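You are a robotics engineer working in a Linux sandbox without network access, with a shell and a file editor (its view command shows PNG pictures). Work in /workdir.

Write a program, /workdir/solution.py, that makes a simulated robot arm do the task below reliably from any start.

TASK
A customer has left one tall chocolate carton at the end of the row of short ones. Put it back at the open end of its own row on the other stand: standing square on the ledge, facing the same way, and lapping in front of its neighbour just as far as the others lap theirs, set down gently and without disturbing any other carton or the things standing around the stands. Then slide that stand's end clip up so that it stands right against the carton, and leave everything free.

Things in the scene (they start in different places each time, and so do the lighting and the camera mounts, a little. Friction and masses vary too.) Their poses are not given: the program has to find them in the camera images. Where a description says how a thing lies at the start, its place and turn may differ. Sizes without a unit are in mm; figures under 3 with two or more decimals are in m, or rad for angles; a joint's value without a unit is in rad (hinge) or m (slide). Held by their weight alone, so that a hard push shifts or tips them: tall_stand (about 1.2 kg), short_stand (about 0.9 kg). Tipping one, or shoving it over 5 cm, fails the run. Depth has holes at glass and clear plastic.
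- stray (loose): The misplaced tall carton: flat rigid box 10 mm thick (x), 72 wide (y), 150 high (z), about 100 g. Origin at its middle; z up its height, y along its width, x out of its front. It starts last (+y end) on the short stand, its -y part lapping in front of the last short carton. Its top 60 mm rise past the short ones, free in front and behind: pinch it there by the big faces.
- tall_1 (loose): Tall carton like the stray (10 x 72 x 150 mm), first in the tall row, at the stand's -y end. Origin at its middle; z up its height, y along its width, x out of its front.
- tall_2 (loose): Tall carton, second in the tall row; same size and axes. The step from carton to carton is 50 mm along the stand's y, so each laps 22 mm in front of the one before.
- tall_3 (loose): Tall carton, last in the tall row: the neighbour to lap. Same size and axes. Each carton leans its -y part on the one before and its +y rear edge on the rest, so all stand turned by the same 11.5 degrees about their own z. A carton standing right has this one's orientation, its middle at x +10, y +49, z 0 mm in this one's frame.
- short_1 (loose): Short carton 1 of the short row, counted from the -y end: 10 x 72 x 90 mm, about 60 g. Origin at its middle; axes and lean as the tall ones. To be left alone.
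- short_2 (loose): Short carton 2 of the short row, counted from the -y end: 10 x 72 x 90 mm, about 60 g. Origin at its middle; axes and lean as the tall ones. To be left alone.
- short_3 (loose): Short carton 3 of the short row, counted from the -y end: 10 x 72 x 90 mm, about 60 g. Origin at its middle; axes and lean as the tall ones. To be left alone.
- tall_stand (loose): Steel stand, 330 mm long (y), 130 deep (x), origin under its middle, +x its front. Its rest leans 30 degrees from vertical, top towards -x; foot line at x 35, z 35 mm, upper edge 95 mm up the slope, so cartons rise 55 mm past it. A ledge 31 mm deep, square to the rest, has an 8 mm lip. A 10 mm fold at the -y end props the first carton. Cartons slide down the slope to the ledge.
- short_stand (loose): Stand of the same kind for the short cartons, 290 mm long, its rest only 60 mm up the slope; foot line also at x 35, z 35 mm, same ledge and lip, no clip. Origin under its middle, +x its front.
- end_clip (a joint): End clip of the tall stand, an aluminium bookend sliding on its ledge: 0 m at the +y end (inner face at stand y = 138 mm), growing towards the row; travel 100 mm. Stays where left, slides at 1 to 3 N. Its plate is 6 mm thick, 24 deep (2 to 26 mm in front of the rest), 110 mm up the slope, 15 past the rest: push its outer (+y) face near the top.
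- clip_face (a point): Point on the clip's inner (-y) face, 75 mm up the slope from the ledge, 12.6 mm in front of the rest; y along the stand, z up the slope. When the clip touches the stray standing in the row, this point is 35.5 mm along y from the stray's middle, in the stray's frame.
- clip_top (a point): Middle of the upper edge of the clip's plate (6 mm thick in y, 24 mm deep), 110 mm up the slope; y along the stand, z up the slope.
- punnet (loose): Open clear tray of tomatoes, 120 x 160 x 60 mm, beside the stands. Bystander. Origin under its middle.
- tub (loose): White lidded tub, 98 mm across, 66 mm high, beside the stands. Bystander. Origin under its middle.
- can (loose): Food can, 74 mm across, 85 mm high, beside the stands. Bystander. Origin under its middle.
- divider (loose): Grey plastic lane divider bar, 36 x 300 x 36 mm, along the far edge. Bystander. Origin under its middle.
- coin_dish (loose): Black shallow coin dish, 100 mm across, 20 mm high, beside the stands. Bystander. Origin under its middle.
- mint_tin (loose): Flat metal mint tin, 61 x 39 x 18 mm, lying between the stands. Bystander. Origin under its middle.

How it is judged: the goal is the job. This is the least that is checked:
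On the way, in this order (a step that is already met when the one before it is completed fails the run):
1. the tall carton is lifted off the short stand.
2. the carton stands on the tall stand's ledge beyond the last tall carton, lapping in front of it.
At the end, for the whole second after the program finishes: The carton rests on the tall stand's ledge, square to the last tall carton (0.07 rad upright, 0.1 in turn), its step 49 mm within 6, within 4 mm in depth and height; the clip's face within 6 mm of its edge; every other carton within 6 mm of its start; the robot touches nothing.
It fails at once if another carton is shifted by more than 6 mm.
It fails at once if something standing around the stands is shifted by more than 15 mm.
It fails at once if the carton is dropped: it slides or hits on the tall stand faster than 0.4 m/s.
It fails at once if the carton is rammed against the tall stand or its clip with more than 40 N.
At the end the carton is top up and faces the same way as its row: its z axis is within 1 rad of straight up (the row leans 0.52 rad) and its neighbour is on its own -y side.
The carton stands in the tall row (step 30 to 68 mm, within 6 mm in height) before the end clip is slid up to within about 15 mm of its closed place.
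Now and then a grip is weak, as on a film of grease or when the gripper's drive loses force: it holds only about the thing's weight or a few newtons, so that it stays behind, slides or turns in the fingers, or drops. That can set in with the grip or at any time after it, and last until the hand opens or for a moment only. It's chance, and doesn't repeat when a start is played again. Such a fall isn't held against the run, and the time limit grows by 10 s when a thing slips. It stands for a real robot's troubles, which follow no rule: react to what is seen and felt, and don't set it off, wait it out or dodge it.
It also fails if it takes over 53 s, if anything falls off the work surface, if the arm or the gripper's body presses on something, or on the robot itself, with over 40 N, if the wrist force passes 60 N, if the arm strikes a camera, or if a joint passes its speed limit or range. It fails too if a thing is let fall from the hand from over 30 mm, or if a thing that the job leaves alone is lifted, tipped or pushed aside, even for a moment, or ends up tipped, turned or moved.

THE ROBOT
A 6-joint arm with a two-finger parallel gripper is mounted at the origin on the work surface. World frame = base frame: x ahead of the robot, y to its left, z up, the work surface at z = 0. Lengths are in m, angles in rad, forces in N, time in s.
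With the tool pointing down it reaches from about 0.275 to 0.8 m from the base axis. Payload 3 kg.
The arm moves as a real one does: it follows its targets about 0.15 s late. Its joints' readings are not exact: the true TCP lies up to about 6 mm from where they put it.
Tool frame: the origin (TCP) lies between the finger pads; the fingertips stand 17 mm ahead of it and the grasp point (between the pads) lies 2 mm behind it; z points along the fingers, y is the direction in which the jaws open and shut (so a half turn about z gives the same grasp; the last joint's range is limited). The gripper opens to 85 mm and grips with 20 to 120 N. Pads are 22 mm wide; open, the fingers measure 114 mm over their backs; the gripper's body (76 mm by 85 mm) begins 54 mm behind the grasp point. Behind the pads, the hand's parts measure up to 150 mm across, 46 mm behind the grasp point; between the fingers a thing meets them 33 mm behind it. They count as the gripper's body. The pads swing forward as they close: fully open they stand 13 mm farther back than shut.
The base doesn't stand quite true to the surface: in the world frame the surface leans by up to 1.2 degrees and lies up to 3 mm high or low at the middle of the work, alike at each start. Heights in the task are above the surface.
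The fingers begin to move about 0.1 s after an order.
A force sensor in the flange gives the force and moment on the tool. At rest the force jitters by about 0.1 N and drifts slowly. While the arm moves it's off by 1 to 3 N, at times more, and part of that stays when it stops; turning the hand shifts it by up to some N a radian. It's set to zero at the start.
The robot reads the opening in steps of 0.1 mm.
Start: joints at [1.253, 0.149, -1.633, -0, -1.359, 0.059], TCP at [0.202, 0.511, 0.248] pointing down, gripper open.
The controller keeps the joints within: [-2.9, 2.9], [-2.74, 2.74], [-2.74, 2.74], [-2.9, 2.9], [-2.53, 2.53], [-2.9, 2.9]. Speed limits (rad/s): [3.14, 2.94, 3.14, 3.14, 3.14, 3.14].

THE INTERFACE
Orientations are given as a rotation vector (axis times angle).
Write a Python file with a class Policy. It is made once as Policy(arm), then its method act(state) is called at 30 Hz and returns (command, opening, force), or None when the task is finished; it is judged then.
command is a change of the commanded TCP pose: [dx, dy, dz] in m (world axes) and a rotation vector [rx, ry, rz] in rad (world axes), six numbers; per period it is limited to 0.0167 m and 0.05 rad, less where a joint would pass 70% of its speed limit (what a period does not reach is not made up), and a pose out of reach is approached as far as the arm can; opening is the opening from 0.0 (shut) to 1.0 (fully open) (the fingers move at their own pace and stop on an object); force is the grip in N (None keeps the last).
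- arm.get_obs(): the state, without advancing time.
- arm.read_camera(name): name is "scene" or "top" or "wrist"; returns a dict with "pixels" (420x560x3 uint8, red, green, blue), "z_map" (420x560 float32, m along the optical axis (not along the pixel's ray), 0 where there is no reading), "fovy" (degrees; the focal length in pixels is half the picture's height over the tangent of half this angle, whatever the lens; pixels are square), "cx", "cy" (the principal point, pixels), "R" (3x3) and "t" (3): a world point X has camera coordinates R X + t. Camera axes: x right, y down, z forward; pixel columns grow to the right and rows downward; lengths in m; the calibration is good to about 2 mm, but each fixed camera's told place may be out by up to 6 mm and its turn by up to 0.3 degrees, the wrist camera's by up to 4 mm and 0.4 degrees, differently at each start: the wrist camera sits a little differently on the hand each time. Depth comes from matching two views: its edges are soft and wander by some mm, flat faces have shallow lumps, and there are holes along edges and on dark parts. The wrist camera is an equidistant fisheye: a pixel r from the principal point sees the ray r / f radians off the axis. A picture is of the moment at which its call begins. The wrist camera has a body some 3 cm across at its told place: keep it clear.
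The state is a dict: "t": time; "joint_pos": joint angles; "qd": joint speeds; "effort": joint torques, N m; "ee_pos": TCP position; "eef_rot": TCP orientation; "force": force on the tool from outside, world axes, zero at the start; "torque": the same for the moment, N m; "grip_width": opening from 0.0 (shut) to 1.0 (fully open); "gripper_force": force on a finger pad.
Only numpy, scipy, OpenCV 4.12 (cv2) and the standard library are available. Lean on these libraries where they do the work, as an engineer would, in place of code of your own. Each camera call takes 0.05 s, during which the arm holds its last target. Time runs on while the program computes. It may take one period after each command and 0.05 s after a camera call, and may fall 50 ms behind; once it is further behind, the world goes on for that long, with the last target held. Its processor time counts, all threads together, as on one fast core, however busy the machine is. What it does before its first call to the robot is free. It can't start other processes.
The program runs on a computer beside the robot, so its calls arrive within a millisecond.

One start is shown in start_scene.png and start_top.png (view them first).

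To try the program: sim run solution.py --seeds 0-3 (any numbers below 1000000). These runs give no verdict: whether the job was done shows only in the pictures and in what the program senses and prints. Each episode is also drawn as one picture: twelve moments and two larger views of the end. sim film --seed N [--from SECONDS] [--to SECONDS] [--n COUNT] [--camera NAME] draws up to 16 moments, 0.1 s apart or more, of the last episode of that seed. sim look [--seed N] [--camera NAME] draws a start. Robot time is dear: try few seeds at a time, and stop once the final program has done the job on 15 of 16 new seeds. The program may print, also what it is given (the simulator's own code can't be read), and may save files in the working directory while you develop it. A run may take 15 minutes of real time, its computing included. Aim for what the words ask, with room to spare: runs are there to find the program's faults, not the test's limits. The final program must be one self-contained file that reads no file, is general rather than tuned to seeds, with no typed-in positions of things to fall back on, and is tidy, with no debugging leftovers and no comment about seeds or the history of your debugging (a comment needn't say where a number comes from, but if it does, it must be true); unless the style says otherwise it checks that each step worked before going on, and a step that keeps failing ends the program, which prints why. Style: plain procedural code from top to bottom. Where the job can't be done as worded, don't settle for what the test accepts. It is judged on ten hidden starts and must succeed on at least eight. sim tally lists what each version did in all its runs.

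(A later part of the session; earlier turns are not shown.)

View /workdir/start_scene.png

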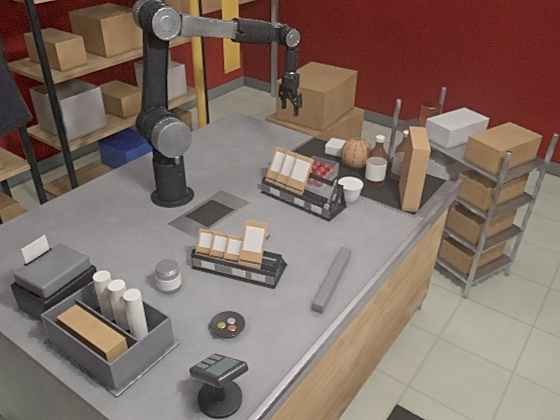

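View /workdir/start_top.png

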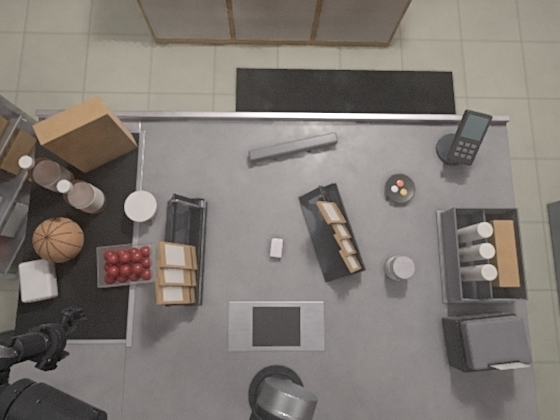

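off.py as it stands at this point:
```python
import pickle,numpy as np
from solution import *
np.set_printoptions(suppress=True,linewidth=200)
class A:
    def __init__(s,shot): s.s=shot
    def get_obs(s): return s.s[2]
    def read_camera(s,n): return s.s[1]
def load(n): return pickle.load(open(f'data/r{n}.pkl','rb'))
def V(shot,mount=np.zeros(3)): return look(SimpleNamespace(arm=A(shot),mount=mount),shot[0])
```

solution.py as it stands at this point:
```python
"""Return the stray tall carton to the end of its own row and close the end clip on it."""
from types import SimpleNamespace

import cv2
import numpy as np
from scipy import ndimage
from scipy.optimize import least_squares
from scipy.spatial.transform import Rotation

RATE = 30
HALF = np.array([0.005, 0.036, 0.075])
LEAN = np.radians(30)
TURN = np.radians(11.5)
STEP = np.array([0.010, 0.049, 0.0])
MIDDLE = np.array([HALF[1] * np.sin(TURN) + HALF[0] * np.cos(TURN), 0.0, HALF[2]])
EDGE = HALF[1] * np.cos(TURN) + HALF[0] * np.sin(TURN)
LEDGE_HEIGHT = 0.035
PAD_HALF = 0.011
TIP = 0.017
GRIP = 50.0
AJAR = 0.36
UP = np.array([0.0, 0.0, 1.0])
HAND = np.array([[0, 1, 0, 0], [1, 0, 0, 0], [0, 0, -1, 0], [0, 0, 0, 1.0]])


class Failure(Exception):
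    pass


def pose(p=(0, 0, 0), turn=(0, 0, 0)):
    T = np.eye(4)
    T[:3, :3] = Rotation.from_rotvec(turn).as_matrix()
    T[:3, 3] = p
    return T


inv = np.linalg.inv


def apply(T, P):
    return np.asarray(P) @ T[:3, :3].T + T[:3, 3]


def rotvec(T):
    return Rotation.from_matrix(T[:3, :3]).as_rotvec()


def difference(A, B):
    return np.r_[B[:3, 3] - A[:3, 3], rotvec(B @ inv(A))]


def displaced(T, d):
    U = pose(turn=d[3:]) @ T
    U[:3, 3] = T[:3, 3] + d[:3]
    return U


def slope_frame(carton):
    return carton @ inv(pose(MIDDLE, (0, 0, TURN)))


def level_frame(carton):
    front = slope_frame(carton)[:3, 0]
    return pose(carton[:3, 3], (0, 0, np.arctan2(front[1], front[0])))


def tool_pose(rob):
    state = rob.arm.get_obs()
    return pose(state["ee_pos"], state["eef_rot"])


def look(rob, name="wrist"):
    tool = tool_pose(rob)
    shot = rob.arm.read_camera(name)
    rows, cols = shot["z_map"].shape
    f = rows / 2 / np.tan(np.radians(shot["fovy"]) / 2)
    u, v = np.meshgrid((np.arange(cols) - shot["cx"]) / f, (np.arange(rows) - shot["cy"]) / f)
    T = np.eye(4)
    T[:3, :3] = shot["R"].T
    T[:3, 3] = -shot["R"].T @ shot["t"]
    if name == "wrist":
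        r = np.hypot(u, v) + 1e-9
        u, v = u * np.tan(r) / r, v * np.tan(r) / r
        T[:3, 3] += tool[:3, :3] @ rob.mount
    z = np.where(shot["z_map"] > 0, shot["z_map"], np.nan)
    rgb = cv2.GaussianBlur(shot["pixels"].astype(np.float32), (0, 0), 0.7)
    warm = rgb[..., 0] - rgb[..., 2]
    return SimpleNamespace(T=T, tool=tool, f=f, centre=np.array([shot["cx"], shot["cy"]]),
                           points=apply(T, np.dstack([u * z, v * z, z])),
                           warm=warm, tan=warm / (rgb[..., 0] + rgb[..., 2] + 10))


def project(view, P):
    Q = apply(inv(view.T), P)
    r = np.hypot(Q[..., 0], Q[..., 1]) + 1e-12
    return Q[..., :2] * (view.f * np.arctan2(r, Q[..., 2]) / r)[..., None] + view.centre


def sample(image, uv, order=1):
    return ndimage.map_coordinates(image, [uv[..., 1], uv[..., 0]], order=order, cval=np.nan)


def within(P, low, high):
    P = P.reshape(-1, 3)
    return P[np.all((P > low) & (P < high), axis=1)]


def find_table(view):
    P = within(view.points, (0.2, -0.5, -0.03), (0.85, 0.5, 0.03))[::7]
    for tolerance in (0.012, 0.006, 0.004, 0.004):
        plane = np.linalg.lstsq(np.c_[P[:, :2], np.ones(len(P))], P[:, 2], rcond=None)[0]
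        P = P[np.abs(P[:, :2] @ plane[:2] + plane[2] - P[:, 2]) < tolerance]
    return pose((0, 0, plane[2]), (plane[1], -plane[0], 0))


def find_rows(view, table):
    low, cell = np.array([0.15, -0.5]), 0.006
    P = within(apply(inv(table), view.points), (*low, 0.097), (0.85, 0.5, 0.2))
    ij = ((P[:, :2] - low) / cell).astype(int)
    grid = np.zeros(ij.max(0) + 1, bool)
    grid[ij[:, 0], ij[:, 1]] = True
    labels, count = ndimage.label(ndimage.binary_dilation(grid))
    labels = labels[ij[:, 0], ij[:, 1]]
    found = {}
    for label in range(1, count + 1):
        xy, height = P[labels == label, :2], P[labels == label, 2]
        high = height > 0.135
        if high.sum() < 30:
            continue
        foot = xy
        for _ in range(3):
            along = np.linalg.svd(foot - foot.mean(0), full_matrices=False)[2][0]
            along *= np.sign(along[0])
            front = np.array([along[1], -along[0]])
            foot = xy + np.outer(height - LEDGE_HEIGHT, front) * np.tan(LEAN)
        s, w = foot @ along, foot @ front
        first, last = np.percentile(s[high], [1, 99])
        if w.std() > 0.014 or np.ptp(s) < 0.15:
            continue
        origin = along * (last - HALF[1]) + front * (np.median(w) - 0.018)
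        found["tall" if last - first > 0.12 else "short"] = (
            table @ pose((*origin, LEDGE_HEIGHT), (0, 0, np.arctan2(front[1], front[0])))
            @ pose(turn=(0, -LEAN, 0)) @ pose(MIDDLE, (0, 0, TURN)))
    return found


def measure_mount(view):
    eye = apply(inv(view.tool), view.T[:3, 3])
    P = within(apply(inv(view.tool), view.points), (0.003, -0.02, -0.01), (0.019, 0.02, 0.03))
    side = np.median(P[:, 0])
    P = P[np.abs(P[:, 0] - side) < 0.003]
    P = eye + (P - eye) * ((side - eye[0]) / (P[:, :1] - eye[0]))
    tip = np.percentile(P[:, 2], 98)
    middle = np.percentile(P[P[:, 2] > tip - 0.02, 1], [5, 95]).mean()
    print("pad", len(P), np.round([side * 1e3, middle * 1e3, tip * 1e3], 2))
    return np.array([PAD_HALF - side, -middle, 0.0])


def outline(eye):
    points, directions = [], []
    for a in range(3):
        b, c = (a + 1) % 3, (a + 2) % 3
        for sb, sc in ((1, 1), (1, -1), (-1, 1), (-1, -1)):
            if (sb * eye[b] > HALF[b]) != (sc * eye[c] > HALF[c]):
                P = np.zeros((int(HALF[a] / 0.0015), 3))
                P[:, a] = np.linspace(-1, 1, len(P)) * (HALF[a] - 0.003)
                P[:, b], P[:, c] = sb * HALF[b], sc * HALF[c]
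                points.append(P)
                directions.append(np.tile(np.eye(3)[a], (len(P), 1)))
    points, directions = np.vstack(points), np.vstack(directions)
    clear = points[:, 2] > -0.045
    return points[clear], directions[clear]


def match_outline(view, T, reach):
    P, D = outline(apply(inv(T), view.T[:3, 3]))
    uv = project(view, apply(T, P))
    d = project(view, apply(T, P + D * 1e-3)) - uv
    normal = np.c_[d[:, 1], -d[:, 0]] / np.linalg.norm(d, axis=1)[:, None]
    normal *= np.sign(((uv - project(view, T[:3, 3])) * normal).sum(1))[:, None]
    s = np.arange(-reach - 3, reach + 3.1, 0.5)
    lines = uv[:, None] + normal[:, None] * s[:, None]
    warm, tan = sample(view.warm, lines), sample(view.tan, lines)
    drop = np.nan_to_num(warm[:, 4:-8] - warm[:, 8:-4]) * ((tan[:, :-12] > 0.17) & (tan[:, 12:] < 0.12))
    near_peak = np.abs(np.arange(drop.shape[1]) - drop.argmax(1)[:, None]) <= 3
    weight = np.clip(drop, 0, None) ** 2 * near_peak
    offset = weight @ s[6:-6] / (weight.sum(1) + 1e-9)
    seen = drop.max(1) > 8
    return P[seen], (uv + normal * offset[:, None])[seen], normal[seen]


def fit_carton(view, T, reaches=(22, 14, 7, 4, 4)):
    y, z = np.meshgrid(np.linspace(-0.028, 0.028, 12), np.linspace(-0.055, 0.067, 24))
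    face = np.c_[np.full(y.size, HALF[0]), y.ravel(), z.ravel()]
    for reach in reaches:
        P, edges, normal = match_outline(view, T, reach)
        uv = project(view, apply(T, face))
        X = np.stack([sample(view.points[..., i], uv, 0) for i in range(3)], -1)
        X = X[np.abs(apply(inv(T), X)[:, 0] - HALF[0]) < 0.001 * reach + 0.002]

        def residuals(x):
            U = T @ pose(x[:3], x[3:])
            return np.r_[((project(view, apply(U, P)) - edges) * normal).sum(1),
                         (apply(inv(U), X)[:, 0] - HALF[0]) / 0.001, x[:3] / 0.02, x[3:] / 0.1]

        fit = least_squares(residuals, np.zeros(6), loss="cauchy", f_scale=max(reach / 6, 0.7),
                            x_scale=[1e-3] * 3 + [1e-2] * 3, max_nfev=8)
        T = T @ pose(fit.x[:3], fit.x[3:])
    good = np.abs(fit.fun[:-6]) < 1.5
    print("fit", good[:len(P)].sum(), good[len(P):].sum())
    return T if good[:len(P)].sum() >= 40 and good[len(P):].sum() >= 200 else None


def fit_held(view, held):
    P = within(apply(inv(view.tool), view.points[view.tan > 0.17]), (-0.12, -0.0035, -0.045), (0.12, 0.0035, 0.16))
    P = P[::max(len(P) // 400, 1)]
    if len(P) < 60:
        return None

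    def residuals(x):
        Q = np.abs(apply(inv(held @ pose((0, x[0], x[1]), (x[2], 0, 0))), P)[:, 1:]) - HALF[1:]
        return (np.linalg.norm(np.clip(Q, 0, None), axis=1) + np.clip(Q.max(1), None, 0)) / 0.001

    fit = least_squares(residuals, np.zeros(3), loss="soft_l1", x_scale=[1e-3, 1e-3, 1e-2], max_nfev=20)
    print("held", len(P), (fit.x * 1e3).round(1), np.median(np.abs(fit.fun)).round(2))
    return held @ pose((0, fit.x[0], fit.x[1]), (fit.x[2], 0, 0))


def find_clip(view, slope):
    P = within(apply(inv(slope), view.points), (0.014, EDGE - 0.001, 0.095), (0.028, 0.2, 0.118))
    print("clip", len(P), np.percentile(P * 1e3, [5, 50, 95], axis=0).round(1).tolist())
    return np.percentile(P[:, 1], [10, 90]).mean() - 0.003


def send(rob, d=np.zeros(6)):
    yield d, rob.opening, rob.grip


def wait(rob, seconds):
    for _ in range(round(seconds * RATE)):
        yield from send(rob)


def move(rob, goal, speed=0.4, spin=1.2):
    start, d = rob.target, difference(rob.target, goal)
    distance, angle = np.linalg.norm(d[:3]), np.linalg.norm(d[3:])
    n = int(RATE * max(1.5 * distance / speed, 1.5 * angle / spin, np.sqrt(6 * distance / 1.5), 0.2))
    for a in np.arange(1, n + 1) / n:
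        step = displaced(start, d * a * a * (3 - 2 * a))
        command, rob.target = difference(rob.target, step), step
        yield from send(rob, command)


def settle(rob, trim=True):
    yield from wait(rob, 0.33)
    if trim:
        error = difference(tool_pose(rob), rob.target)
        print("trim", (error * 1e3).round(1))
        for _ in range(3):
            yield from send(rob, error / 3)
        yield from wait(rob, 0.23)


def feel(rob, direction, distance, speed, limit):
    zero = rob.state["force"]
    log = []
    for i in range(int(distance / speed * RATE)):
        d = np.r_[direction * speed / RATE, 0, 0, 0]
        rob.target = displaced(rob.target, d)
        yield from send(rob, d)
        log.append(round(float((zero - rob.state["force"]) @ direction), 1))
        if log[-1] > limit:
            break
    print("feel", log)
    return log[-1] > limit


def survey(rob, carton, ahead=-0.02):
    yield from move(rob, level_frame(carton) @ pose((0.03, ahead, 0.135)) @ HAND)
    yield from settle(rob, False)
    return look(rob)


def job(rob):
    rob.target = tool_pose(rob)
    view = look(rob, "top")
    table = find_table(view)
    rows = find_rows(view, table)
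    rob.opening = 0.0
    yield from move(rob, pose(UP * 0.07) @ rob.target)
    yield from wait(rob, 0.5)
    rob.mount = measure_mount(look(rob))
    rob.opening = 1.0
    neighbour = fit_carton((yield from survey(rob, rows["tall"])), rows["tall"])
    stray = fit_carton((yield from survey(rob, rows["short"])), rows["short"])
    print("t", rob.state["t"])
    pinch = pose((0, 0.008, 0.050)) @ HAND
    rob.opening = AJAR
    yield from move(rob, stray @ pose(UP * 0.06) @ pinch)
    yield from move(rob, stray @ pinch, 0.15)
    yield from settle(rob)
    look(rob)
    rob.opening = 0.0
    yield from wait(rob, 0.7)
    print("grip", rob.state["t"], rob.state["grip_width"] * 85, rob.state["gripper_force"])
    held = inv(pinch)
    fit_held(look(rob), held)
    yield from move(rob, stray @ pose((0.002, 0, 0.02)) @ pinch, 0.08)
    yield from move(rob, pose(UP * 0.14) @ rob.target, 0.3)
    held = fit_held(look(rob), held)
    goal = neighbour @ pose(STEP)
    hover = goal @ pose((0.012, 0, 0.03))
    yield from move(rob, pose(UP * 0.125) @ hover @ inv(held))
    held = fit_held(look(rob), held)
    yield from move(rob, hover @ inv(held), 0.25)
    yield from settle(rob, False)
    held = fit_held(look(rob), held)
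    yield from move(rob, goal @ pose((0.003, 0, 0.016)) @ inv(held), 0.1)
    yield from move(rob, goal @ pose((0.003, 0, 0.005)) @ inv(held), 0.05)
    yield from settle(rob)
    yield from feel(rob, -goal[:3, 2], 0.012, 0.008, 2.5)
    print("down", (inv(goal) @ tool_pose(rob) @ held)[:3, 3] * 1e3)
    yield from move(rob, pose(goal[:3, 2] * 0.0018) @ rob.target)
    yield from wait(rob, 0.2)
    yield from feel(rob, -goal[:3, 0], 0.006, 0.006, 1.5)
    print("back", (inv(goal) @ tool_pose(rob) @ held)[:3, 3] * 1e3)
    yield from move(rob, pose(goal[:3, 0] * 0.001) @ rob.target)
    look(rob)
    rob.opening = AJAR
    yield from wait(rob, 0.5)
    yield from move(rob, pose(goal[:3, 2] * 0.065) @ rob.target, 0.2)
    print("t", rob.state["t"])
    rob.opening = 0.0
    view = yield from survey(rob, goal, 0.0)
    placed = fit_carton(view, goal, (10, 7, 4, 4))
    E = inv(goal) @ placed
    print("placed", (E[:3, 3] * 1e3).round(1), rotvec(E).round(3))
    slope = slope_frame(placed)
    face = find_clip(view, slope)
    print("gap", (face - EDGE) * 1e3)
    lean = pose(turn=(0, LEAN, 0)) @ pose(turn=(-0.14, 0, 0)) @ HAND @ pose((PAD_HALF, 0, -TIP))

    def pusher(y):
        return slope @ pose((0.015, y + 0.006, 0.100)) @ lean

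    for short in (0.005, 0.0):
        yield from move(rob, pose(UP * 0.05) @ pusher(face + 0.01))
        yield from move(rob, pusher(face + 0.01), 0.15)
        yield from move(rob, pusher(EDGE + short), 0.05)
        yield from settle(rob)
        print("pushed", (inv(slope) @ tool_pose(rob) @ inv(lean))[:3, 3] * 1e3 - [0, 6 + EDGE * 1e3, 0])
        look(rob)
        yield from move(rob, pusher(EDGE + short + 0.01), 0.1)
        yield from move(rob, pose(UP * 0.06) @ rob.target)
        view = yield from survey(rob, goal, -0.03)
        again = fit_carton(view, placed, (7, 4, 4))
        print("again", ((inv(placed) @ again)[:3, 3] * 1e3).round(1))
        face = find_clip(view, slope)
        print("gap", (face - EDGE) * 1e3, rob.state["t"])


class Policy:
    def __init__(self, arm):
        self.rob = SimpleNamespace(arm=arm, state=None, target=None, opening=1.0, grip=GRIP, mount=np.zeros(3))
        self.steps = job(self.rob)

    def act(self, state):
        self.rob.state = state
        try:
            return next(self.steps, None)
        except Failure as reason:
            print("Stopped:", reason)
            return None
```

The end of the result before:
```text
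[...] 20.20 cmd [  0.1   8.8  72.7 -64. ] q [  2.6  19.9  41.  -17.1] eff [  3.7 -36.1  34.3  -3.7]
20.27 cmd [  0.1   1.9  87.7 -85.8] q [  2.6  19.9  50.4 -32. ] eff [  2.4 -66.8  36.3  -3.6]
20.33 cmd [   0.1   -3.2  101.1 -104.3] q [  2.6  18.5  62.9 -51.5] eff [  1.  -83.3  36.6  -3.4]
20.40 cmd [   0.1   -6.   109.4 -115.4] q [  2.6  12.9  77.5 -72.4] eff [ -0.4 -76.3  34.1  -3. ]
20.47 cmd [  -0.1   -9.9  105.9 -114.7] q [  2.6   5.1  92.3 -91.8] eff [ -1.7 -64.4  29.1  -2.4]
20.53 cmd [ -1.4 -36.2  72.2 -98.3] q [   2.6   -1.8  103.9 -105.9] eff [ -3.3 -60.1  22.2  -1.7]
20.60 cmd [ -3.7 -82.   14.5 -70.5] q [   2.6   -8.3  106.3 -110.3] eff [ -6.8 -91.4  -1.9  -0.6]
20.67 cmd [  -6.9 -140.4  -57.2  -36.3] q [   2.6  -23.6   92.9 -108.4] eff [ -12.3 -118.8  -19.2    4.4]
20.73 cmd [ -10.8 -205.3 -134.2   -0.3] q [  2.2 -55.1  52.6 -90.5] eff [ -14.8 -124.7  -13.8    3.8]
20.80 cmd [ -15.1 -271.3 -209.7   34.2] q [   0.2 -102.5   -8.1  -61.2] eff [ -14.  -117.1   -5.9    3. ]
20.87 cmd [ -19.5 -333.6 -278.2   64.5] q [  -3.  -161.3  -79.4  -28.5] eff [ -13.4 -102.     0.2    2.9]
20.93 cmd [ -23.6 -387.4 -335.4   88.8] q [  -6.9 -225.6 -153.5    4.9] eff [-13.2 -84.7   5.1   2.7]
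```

```bash
cd /workdir; cat > t5.py <<'E'
from off import *
rows_=[]
for n in('011817','034541'):
    S,L=load(n);m=measure_mount(V(S[1]))
    v=V(S[0]);rows=find_rows(v,find_table(v))
    nb=fit_carton(V(S[2],m),rows['tall']);pl=fit_carton(V(S[10],m),nb@pose(STEP));sl=slope_frame(pl)
    ims=[]
    for i in(10,12,14):
        v=V(S[i],m);T=fit_carton(v,pl);print(n,i,((inv(pl)@T)[:3,3]*1e3).round(2),rotvec(inv(pl)@T).round(3))
        c=np.rint(project(v,apply(sl,[0.012,0.05,0.09]))).astype(int);c=np.maximum(c,[75,55]);s=np.s_[c[1]-55:c[1]+55,c[0]-70:c[0]+80]
        a=cv2.resize(S[i][1]['pixels'][s][...,::-1],None,fx=4,fy=4,interpolation=cv2.INTER_CUBIC)
        P=apply(inv(sl),v.points)[s];b=cv2.applyColorMap(np.clip(np.nan_to_num(P[...,0])/0.035*255,0,255).astype(np.uint8),cv2.COLORMAP_TURBO)
        ims.append(np.vstack([a,cv2.resize(b,None,fx=4,fy=4,interpolation=0)]))
        for lo,hi in(((0.014,.03,.03),(.028,.2,.06)),((0.016,.036,.06),(.028,.2,.095)),((0.014,.036,.095),(.028,.2,.118)),((0.004,.037,.106),(.028,.2,.118))):
            Q=within(apply(inv(sl),v.points),lo,hi);Q=Q[Q[:,1]>.036];print('    ',len(Q),(np.percentile(Q[:,1],[3,10,50,90,97])*1e3).round(1))
    rows_.append(np.hstack(ims))
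cv2.imwrite('m.png',np.vstack(rows_))
E
python3 t5.py
```

View /workdir/m.png

```text
pad 805 [ 8.78 -0.13 10.99]
fit 81 284
fit 74 283
fit 74 283
011817 10 [ 0.   -0.01  0.01] [-0. -0. -0.]
     105 [81.7 82.5 84.3 87.  87.1]
     158 [81.7 82.5 84.1 86.5 87.4]
     154 [82.7 82.9 84.8 86.4 87.1]
     157 [82.7 82.9 84.7 86.4 87. ]
fit 77 286
011817 12 [-0.02 -0.13 -0.39] [-0.    -0.002 -0.002]
     136 [40.4 40.8 43.8 46.3 46.5]
     155 [40.9 41.6 43.6 45.6 45.9]
     164 [41.3 42.  44.1 46.2 46.8]
     167 [41.4 42.1 44.3 46.3 46.6]
fit 58 278
011817 14 [-0.25 -1.53 -0.17] [-0.022  0.     0.001]
     101 [36.2 36.5 38.7 40.5 40.6]
     161 [36.3 36.6 39.  41.2 41.9]
     190 [36.2 36.9 39.2 41.5 42.1]
     164 [37.6 37.7 39.7 41.3 41.9]
pad 862 [ 8.75 -3.18 12.16]
fit 82 283
fit 79 282
fit 79 283
034541 10 [-0.   -0.   -0.02] [-0. -0.  0.]
     120 [92.7 93.1 95.4 98.5 99. ]
     187 [92.5 92.8 94.9 97.5 98.5]
     180 [92.7 93.1 95.  97.3 98. ]
     193 [92.8 93.2 95.2 97.4 98.3]
fit 82 286
034541 12 [-0.06  0.12 -0.26] [ 0.003 -0.001  0.003]
     110 [42.4 43.  45.7 47.5 47.5]
     142 [42.7 43.1 45.2 46.9 47.3]
     151 [43.2 43.7 45.5 47.4 47.7]
     174 [42.7 43.4 45.5 47.6 47.7]
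fit 69 285
034541 14 [-0.28 -1.39 -0.13] [-0.016  0.002  0.002]
     117 [36.2 36.6 39.3 41.4 41.7]
     170 [36.2 37.  39.3 41.4 41.6]
     187 [36.5 37.2 39.4 41.5 41.9]
     176 [37.1 37.3 39.4 41.3 41.5]
```

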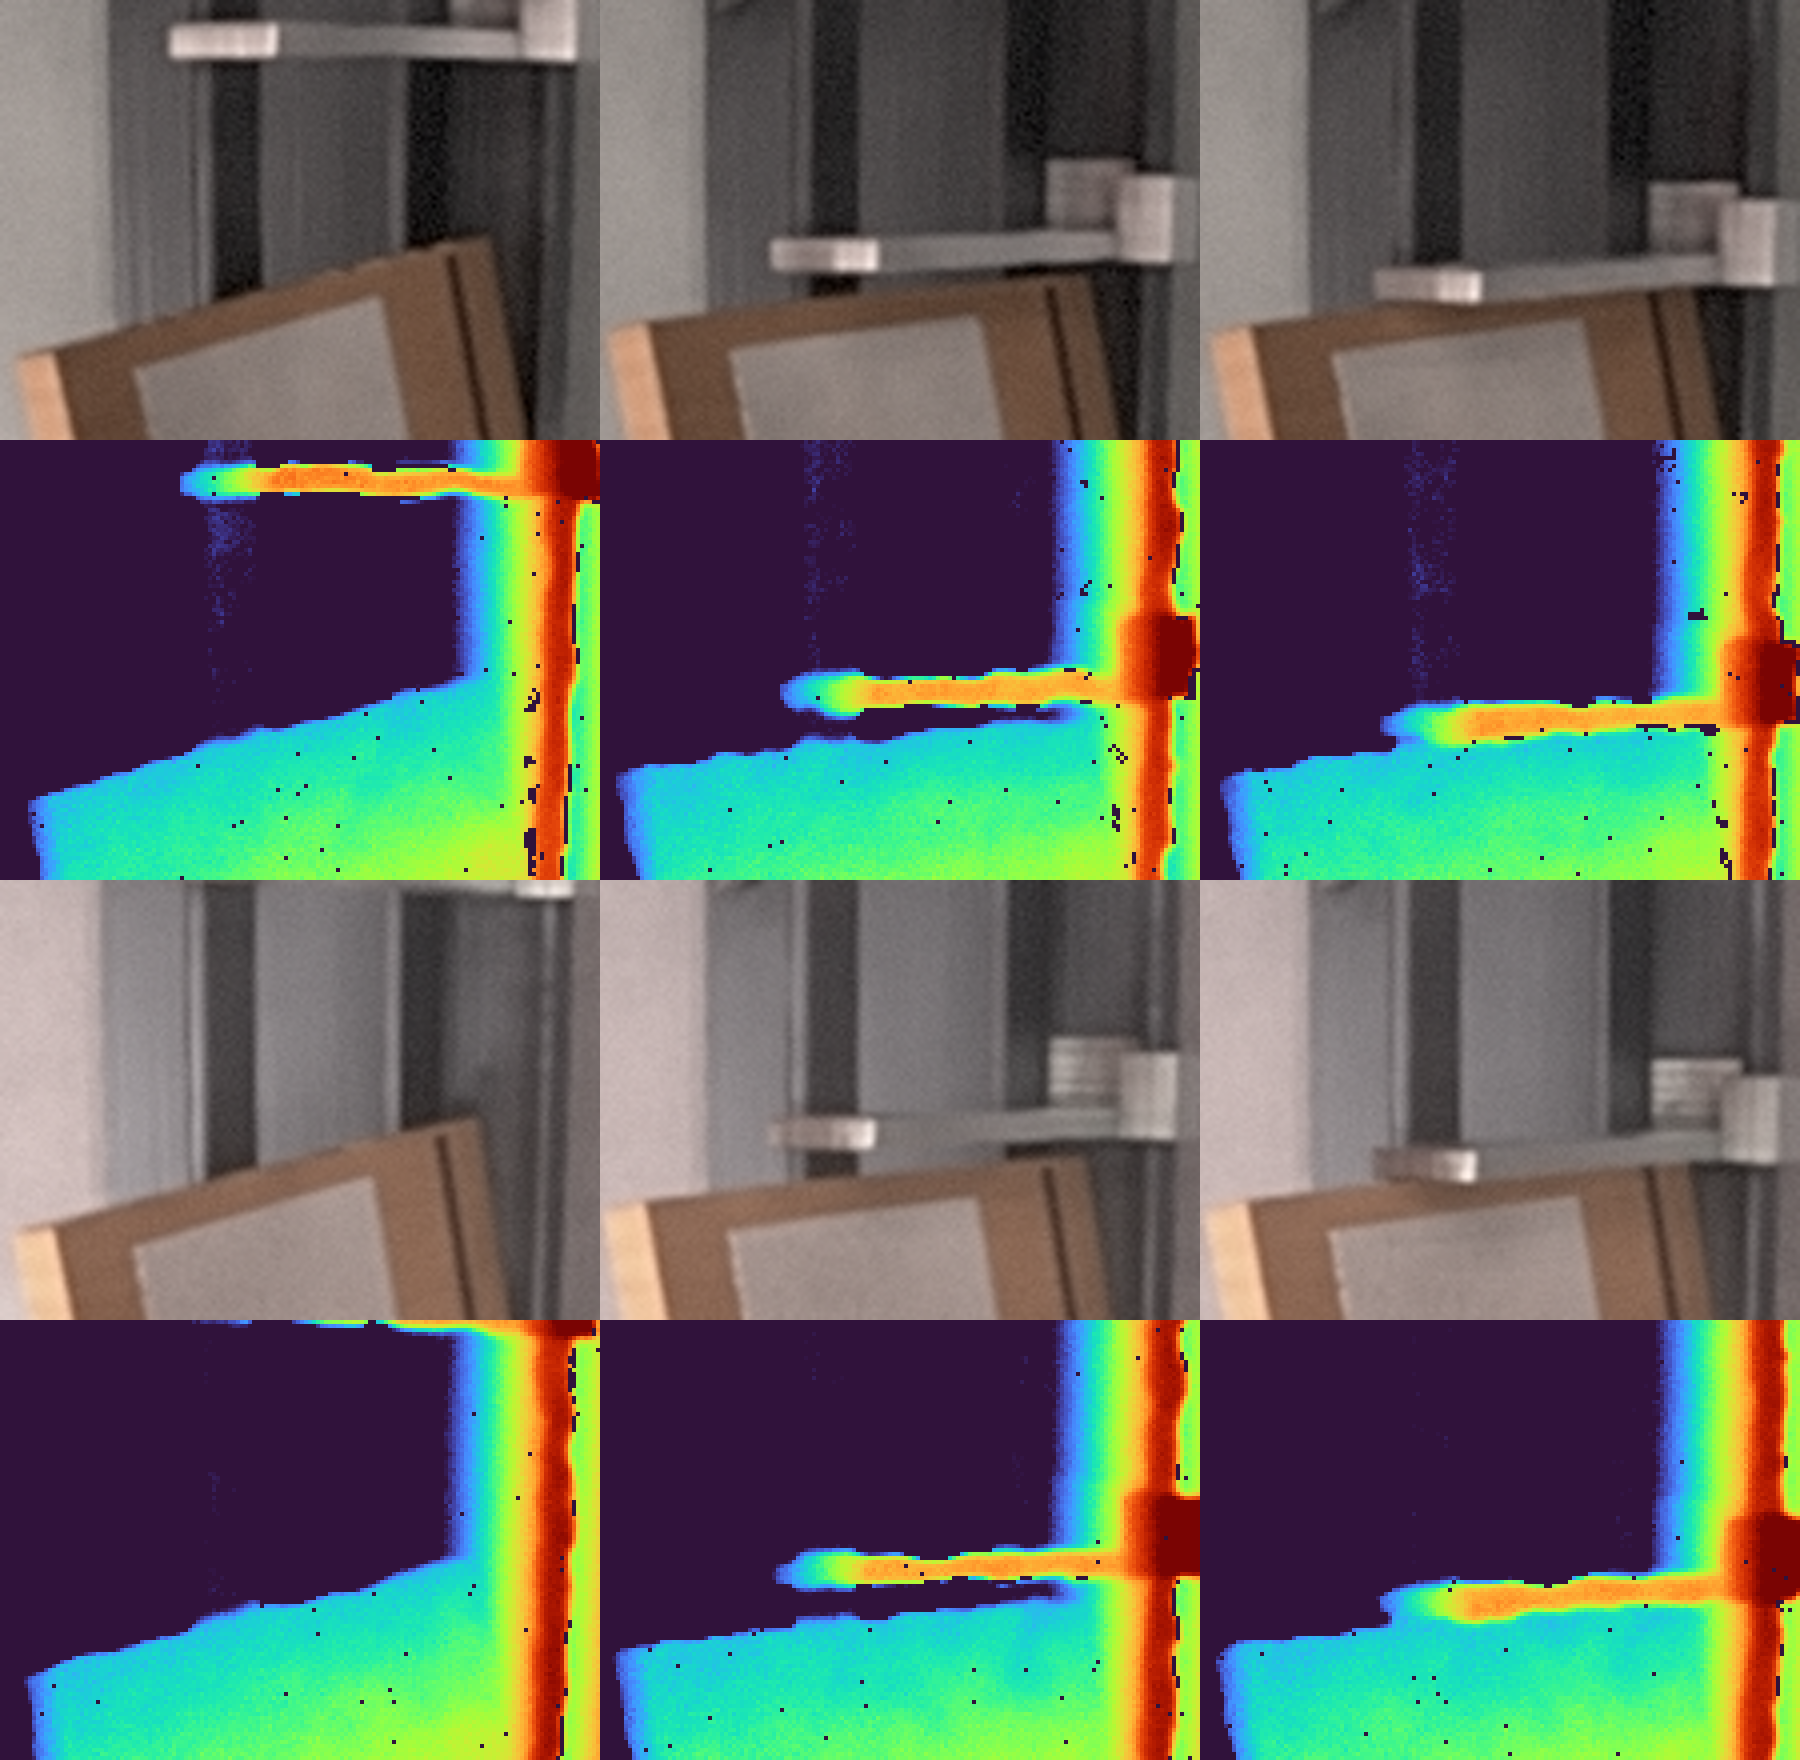

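```bash
cd /workdir; python3 - <<'E'
s=open('solution.py').read()
a=s.index('def measure_mount');b=s.index('def outline')
s=s[:a]+'''def measure_mount(view):
    eye = apply(inv(view.tool), view.T[:3, 3])
    P = apply(inv(view.tool), view.points)
    near = np.all((P > (0.003, -0.02, -0.01)) & (P < (0.019, 0.02, 0.03)), axis=2)
    if near.sum() < 200:
        raise Failure("the wrist camera does not see the fingertips")
    side = np.median(P[near][:, 0])
    rays = view.rays @ (inv(view.tool) @ view.T)[:3, :3].T
    Q = eye + rays * ((side - eye[0]) / rays[..., :1])
    pads = Q[near & (np.abs(P[..., 0] - side) < 0.003)]
    tip = np.percentile(pads[:, 2], 98)
    middle = np.percentile(pads[pads[:, 2] > tip - 0.02, 1], [5, 95]).mean()
    strip = (np.abs(Q[..., 1] - middle) < 0.004) & (np.abs(Q[..., 2] - tip + 0.014) < 0.011)
    dark = np.clip(np.median(view.grey[strip]) - view.grey[strip], 0, None)
    seam = np.average(Q[strip][:, 1], weights=dark + 1e-6)
    print("pad", len(pads), np.round([side * 1e3, middle * 1e3, seam * 1e3, tip * 1e3], 2))
    return np.array([PAD_HALF - side, -seam, TIP - 0.001 - tip])


'''+s[b:]
s=s.replace('''                           points=apply(T, np.dstack([u * z, v * z, z])),
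''','''                           rays=rays, points=apply(T, rays * z[..., None]), grey=rgb[..., 1],
''').replace('''    rgb = cv2.Gauss''','''    rays = np.dstack([u, v, np.ones_like(u)])
    rgb = cv2.Gauss''')
s=s.replace('''    return held @ pose((0, fit.x[0], fit.x[1]), (fit.x[2], 0, 0))''','''    if np.median(np.abs(fit.fun)) > 1.5:
        return None
    return held @ pose((0, fit.x[0], fit.x[1]), (fit.x[2], 0, 0))''')
a=s.index('def send');b=s.index('class Policy')
s=s[:a]+'''def send(rob, d=np.zeros(6)):
    rob.target = displaced(rob.target, d)
    yield d, rob.opening, rob.grip
    if rob.held is not None and rob.state["grip_width"] * 0.085 < HALF[0]:
        raise Dropped


def wait(rob, seconds):
    for _ in range(round(seconds * RATE)):
        yield from send(rob)


def move(rob, goal, speed=0.4, limit=20.0):
    start, d = rob.target, difference(rob.target, goal)
    distance, angle = np.linalg.norm(d[:3]), np.linalg.norm(d[3:])
    n = int(RATE * max(1.5 * distance / speed, 1.5 * angle / 1.2, np.sqrt(6 * distance / 1.5), 0.2))
    zero = rob.state["force"]
    for a in np.arange(1, n + 1) / n:
        yield from send(rob, difference(rob.target, displaced(start, d * a * a * (3 - 2 * a))))
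        if np.linalg.norm(rob.state["force"] - zero) > limit:
            print("BUMP", rob.state["t"], rob.state["force"] - zero)
            yield from halt(rob)
            return False
    return True


def halt(rob):
    back = difference(rob.target, tool_pose(rob))
    n = int(max(np.linalg.norm(back[:3]) / 0.01, np.linalg.norm(back[3:]) / 0.03)) + 1
    for _ in range(n):
        yield from send(rob, back / n)


def feel(rob, direction, distance):
    zero = rob.state["force"]
    for _ in range(int(distance / 0.006 * RATE)):
        yield from send(rob, np.r_[direction * 0.006 / RATE, 0, 0, 0])
        if (zero - rob.state["force"]) @ direction > 2.5:
            yield from send(rob, np.r_[-direction * 0.001, 0, 0, 0])
            return True
    return False


def survey(rob, carton, ahead=-0.02):
    rob.opening = 1.0
    yield from move(rob, level_frame(carton) @ pose((0.03, ahead, 0.135)) @ HAND)
    yield from wait(rob, 0.33)
    return look(rob)


def slipped(rob):
    held = fit_held(look(rob), rob.held)
    if held is None:
        raise Dropped
    change = inv(rob.held) @ held
    if np.linalg.norm(change[:3, 3]) < 0.0015 and np.linalg.norm(rotvec(change)) < 0.015:
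        return False
    print("SLIP", rob.state["t"], change[:3, 3] * 1e3, rotvec(change))
    rob.held = held
    return True


def off_ledge(place, height):
    return place @ pose((0.001 + 0.13 * height, 0, height))


def grasp(rob, carton):
    pinch = carton @ pose((0.001, 0.008, 0.050)) @ HAND
    rob.opening = AJAR
    yield from move(rob, pose(carton[:3, 2] * 0.065) @ pinch)
    if not (yield from move(rob, pinch, 0.15, 8.0)):
        return False
    yield from wait(rob, 0.3)
    print("at grasp", (difference(pinch, tool_pose(rob)) * 1e3).round(1))
    rob.opening = 0.0
    yield from wait(rob, 0.55)
    print("grip", rob.state["t"], round(rob.state["grip_width"] * 85, 1), round(rob.state["gripper_force"], 1))
    if abs(rob.state["grip_width"] * 0.085 - 2 * HALF[0]) > 0.003 or rob.state["gripper_force"] < rob.grip / 2:
        return False
    rob.held = fit_held(look(rob), inv(pinch) @ carton @ pose((0.001, 0, 0)))
    return rob.held is not None


def release(rob):
    rob.held, rob.opening = None, AJAR
    yield from wait(rob, 0.4)
    yield from move(rob, rob.target @ pose((0, 0, -0.065)), 0.2)


def set_down(rob, place):
    for _ in range(3):
        yield from move(rob, off_ledge(place, 0.02) @ inv(rob.held), 0.12, 8.0)
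        yield from wait(rob, 0.2)
        if not slipped(rob):
            break
    print("hover", ((inv(place) @ tool_pose(rob) @ rob.held)[:3, 3] * 1e3).round(1))
    if (yield from move(rob, off_ledge(place, 0.003) @ inv(rob.held), 0.04, 5.0)):
        yield from wait(rob, 0.1)
        touched = yield from feel(rob, -place[:3, 2], 0.008)
        print("down", touched, rob.state["t"], ((inv(place) @ tool_pose(rob) @ rob.held)[:3, 3] * 1e3).round(1))
    yield from release(rob)


def transfer(rob, carton, goal):
    if not (yield from grasp(rob, carton)):
        yield from release(rob)
        return carton
    yield from move(rob, off_ledge(carton, 0.02) @ inv(rob.held), 0.04)
    yield from wait(rob, 0.2)
    if slipped(rob):
        yield from move(rob, off_ledge(carton, 0.002) @ inv(rob.held), 0.04, 5.0)
        yield from release(rob)
        return carton
    if np.linalg.norm(carton[:3, 3] - goal[:3, 3]) > 0.05:
        yield from move(rob, pose(UP * 0.135) @ off_ledge(carton, 0.035) @ inv(rob.held))
        slipped(rob)
        yield from move(rob, pose(UP * 0.095) @ off_ledge(goal, 0.08) @ inv(rob.held))
        slipped(rob)
        yield from move(rob, off_ledge(goal, 0.08) @ inv(rob.held), 0.3)
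    yield from set_down(rob, goal)
    return goal


def push_clip(rob, slope, start, end):
    reach = np.linalg.norm(apply(slope, (0, start, 0.1))[:2])
    lean = np.clip((0.79 - reach) / 0.3, 0.0, 0.14)
    hand = pose(turn=(0, LEAN, 0)) @ pose(turn=(-lean, 0, 0)) @ HAND @ pose((PAD_HALF, 0, -TIP))
    behind, against, clear = (slope @ pose((0.015, y + 0.006, 0.098)) @ hand for y in (start + 0.012, end, end + 0.012))
    rob.opening = 0.0
    yield from move(rob, pose(UP * 0.05) @ behind)
    if (yield from move(rob, behind, 0.15, 8.0)):
        yield from wait(rob, 0.1)
        yield from move(rob, against, 0.025 + 0.6 * (start - end), 9.0)
        yield from wait(rob, 0.4)
        print("pushed", ((inv(against @ inv(hand)) @ tool_pose(rob) @ inv(hand))[:3, 3] * 1e3).round(1))
        yield from move(rob, clear, 0.05)
    yield from move(rob, pose(UP * 0.07) @ rob.target)


def job(rob):
    rob.target = tool_pose(rob)
    view = look(rob, "top")
    table = find_table(view)
    rows = find_rows(view, table)
    rob.opening = 0.0
    yield from move(rob, pose(UP * 0.07) @ rob.target)
    yield from wait(rob, 0.5)
    rob.mount = measure_mount(look(rob))
    neighbour = fit_carton((yield from survey(rob, rows["tall"])), rows["tall"])
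    goal = neighbour @ pose(STEP)
    carton = first = fit_carton((yield from survey(rob, rows["short"])), rows["short"])
    print("where", neighbour[:3, 3].round(3), carton[:3, 3].round(3))
    for _ in range(4):
        try:
            expected = yield from transfer(rob, carton, goal)
        except Dropped:
            print("DROPPED", rob.state["t"])
            yield from release(rob)
            look(rob, "top")
            look(rob, "scene")
            look(rob)
            return
        view = yield from survey(rob, expected)
        carton = fit_carton(view, expected)
        E = inv(goal) @ carton
        print("placed", rob.state["t"], (E[:3, 3] * 1e3).round(1), rotvec(E).round(3))
        if np.abs(E[:3, 3]).max() < 0.0025 and np.abs(rotvec(E)).max() < 0.04:
            break
    slope = slope_frame(goal)
    edge = apply(inv(slope), carton[:3, 3])[1] + EDGE
    face, aim = find_clip(view, slope), edge + 0.0015
    for _ in range(3):
        yield from push_clip(rob, slope, face, aim)
        view = yield from survey(rob, goal, -0.05)
        again = fit_carton(view, carton, (7, 4, 4))
        print("again", ((inv(carton) @ again)[:3, 3] * 1e3).round(1), rotvec(inv(carton) @ again).round(3))
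        face = find_clip(view, slope)
        print("gap", round((face - edge) * 1e3, 1), rob.state["t"])
        if face - edge < 0.0006:
            break
        aim -= face - edge
    yield from move(rob, pose(UP * 0.03) @ rob.target)
    yield from survey(rob, first)


'''+s[b:]
s=s.replace('''class Failure(Exception):
    pass
''','''class Failure(Exception):
    pass


class Dropped(Exception):
    pass
''').replace('grip=GRIP, ','grip=GRIP, held=None, ').replace('''    print("clip", len(P), np.percentile(P * 1e3, [5, 50, 95], axis=0).round(1).tolist())\n''','').replace('EDGE - 0.001, 0.095','EDGE - 0.004, 0.095').replace('(0.014, EDGE','(0.016, EDGE')
open('solution.py','w').write(s)
E
cat solution.py hook.py > dev.py; sim run dev.py --seeds 2-7
```

```text
seed 2: ran (29.65 s)
  peaks (forces smoothed over 0.04 s; joint_speed as a share of its limit): {'wrist_N': 6.12, 'joint_speed': 0.38}
  printed:
    pad 897 [ 7.19  0.11  0.61 12.91]
    fit 79 280
    fit 88 283
    where [0.478 0.189 0.108] [ 0.572 -0.285  0.106]
    at grasp [ 0.1  0.1  0.4  0.2 -0.4  0.3]
    grip 7.4333 9.2 48.6
    held 430 [-0.7 -0.8 -3.4] 0.3
    held 442 [-0.  -0.  -1.3] 0.3
    held 441 [-0.1  0.  -2.9] 0.27
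    held 444 [ 0.  -0.   1.9] 0.28
    held 433 [0.1 0.  1.4] 0.3
    hover [ 3.5 -0.  20.8]
    down True 14.05 [1.5 0.2 1.6]
    fit 82 282
    placed 15.95 [-0.5  0.4  0.6] [ 0.003 -0.002 -0.002]
    pushed [0.1 0.3 0.7]
    fit 82 286
    again [-2.1 -2.1  0.7] [ 0.005 -0.002  0.023]
    gap 3.1 21.3
    pushed [0.2 0.3 0.6]
    fit 83 284
    again [-2.1 -2.3  0.6] [ 0.001 -0.003  0.026]
    gap 0.0 25.8167
    saved 000636 t 28.3
seed 3: ran (29.55 s)
  peaks (forces smoothed over 0.04 s; joint_speed as a share of its limit): {'wrist_N': 9.76, 'joint_speed': 0.4}
  printed:
    pad 789 [10.66  0.    0.1  11.55]
    fit 81 288
    fit 94 281
    where [ 0.381 -0.183  0.11 ] [0.429 0.186 0.11 ]
    at grasp [ 0.4  0.5  1.3  1.  -1.8  0.3]
    grip 8.2 9.2 48.6
    held 442 [ -0.7  -0.5 -13.4] 0.28
    held 451 [ 0.2 -0.2  6.3] 0.26
    held 453 [ 0.2 -0.1  5.2] 0.31
    held 453 [ 0.3 -0.1  5.8] 0.28
    held 446 [0.2 0.  4.5] 0.28
    hover [ 3.8  0.  20.6]
    down True 14.4833 [1.6 0.5 0.1]
    fit 81 283
    placed 16.3833 [-0.9  1.3  0.8] [ 0.002  0.004 -0.002]
    pushed [0.3 0.2 0.6]
    fit 78 285
    again [ 0.5 -1.1 -0.8] [-0.005 -0.     0.003]
    gap 2.3 21.6667
    pushed [0.  0.3 0.6]
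    fit 69 285
    again [ 0.4 -1.  -0.7] [-0.002 -0.    -0.005]
    gap -0.4 26.1167
    saved 022298 t 28.2
seed 4: ran (30.18 s)
  peaks (forces smoothed over 0.04 s; joint_speed as a share of its limit): {'wrist_N': 5.69, 'joint_speed': 0.4}
  printed:
    pad 1101 [10.87  0.8  -0.12 16.32]
    fit 80 284
    fit 80 285
    where [0.473 0.236 0.109] [ 0.499 -0.301  0.108]
    at grasp [ 0.1  0.1  0.4  0.2 -0.3  0.2]
    grip 7.4667 9.2 48.7
    held 454 [ 0.1 -0.7 -6.9] 0.3
    held 466 [-0.1 -0.  -1.9] 0.28
    held 463 [-0.1 -0.  -2.6] 0.3
    held 409 [-0.  -0.  -0.8] 0.33
    held 416 [-0.1 -0.  -2.1] 0.29
    hover [ 3.1 -0.2 20.1]
    down True 14.4833 [1.8 0.4 1.3]
    fit 81 287
    placed 16.3833 [0.1 0.8 0. ] [-0.    -0.004 -0.002]
    pushed [0.1 0.2 0.7]
    fit 82 283
    again [-2.1 -1.7  0.4] [ 0.007 -0.003  0.016]
    gap 2.1 21.7
    pushed [0.2 0.3 0.5]
    fit 78 284
    again [-2.  -1.8  0.5] [ 0.006 -0.003  0.018]
    gap -0.1 26.1167
    saved 021897 t 28.8333
seed 5: ran (30.45 s)
  peaks (forces smoothed over 0.04 s; joint_speed as a share of its limit): {'wrist_N': 9.73, 'joint_speed': 0.38}
  printed:
    pad 948 [12.55  0.59  1.14 15.27]
    fit 79 285
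    fit 92 282
    where [ 0.442 -0.253  0.109] [0.682 0.087 0.105]
    at grasp [ 0.3  0.2  0.9  0.3 -1.3  0.1]
    grip 8.6333 9.2 49.1
    held 421 [-0.6 -0.5 -3.5] 0.27
    held 426 [-0.1  0.1 -0.1] 0.31
    held 426 [-0.2  0.2 -2.4] 0.28
    held 436 [ 4.2 -5.4 71. ] 0.25
    SLIP 11.9167 [ 0.          4.2233534  -5.38455099] [ 0.07096933 -0.          0.        ]
    held 425 [ 0.1 -0.   2.4] 0.31
    hover [ 3.7  0.1 20.6]
    down True 15.0167 [1.5 0.4 0.2]
    fit 78 286
    placed 16.95 [-1.4  1.3  0.7] [-0.001  0.004  0.001]
    pushed [0.3 0.2 0.6]
    fit 78 286
    again [ 1.1 -1.3 -0.8] [-0.004 -0.    -0.012]
    gap 2.8 22.3667
    pushed [0.  0.3 0.6]
    fit 83 282
    again [ 1.  -1.3 -0.9] [-0.003 -0.001 -0.01 ]
    gap 0.1 26.8833
    saved 018547 t 29.1
seed 6: ran (27.75 s)
  peaks (forces smoothed over 0.04 s; joint_speed as a share of its limit): {'wrist_N': 9.1, 'joint_speed': 0.39}
  printed:
    pad 692 [10.37  0.84  1.07 10.07]
    fit 56 286
    fit 80 288
    where [0.515 0.138 0.107] [ 0.646 -0.099  0.105]
    at grasp [ 0.1  0.2  0.6  0.1 -0.6  0.3]
    grip 6.9333 9.2 48.6
    held 410 [ -0.5  -0.5 -12.1] 0.32
    held 408 [-0.1 -0.  -0.7] 0.29
    held 405 [-0.   0.1 -1.1] 0.31
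    held 407 [-0.1  0.1 -2.2] 0.31
    held 404 [-0.1  0.1 -2.1] 0.35
    hover [ 3.6  0.1 20.7]
    down True 12.8167 [1.8 0.4 1.1]
    fit 61 285
    placed 14.7167 [-0.1  1.6  0.1] [ 0.001  0.    -0.007]
    pushed [0.2 0.3 0.7]
    fit 59 287
    again [-2.2 -2.   0.7] [ 0.01  -0.003  0.015]
    gap 2.2 20.2
    pushed [0.3 0.3 0.5]
    fit 59 286
    again [-2.  -2.5  0.7] [ 0.002 -0.005  0.019]
    gap -0.4 24.6833
    saved 001243 t 26.4
seed 7: ran (28.75 s)
  peaks (forces smoothed over 0.04 s; joint_speed as a share of its limit): {'wrist_N': 4.43, 'joint_speed': 0.4}
  printed:
    pad 767 [10.15 -1.44 -1.23 11.52]
    fit 82 284
    fit 94 283
    where [ 0.527 -0.085  0.106] [0.609 0.293 0.106]
    at grasp [ 0.2  0.2  0.2 -0.  -0.3  0.1]
    grip 8.0 9.2 48.6
    held 442 [ -0.5   0.7 -12.7] 0.32
    held 453 [-0.  -0.   0.7] 0.29
    held 454 [-0.1  0.  -1.9] 0.27
    held 453 [-0.  -0.  -0.7] 0.31
    held 445 [-0.1 -0.  -0.9] 0.3
    hover [ 3.8  0.1 20.6]
    BUMP 13.4167 [ 0.55793438 -3.98606801  3.33376407]
    fit 84 282
    placed 15.35 [-0.3  1.2  0.7] [-0.001  0.001 -0.007]
    pushed [0.5 0.2 0.6]
    fit 80 287
    again [-0.2 -2.8 -0.9] [-0.002 -0.003  0.009]
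    gap 1.4 20.8667
    pushed [-0.6  0.4  0.9]
    fit 77 284
    again [-0.2 -2.9 -0.8] [-0.003 -0.002  0.011]
    gap 0.4 25.2833
    saved 017503 t 27.4
seed 2 drawn, picture: /workdir/pics/film_16_2.png
seed 3 drawn, picture: /workdir/pics/film_16_3.png
seed 4 drawn, picture: /workdir/pics/film_16_4.png
seed 5 drawn, picture: /workdir/pics/film_16_5.png
seed 6 drawn, picture: /workdir/pics/film_16_6.png
seed 7 drawn, picture: /workdir/pics/film_16_7.png
6 run
```

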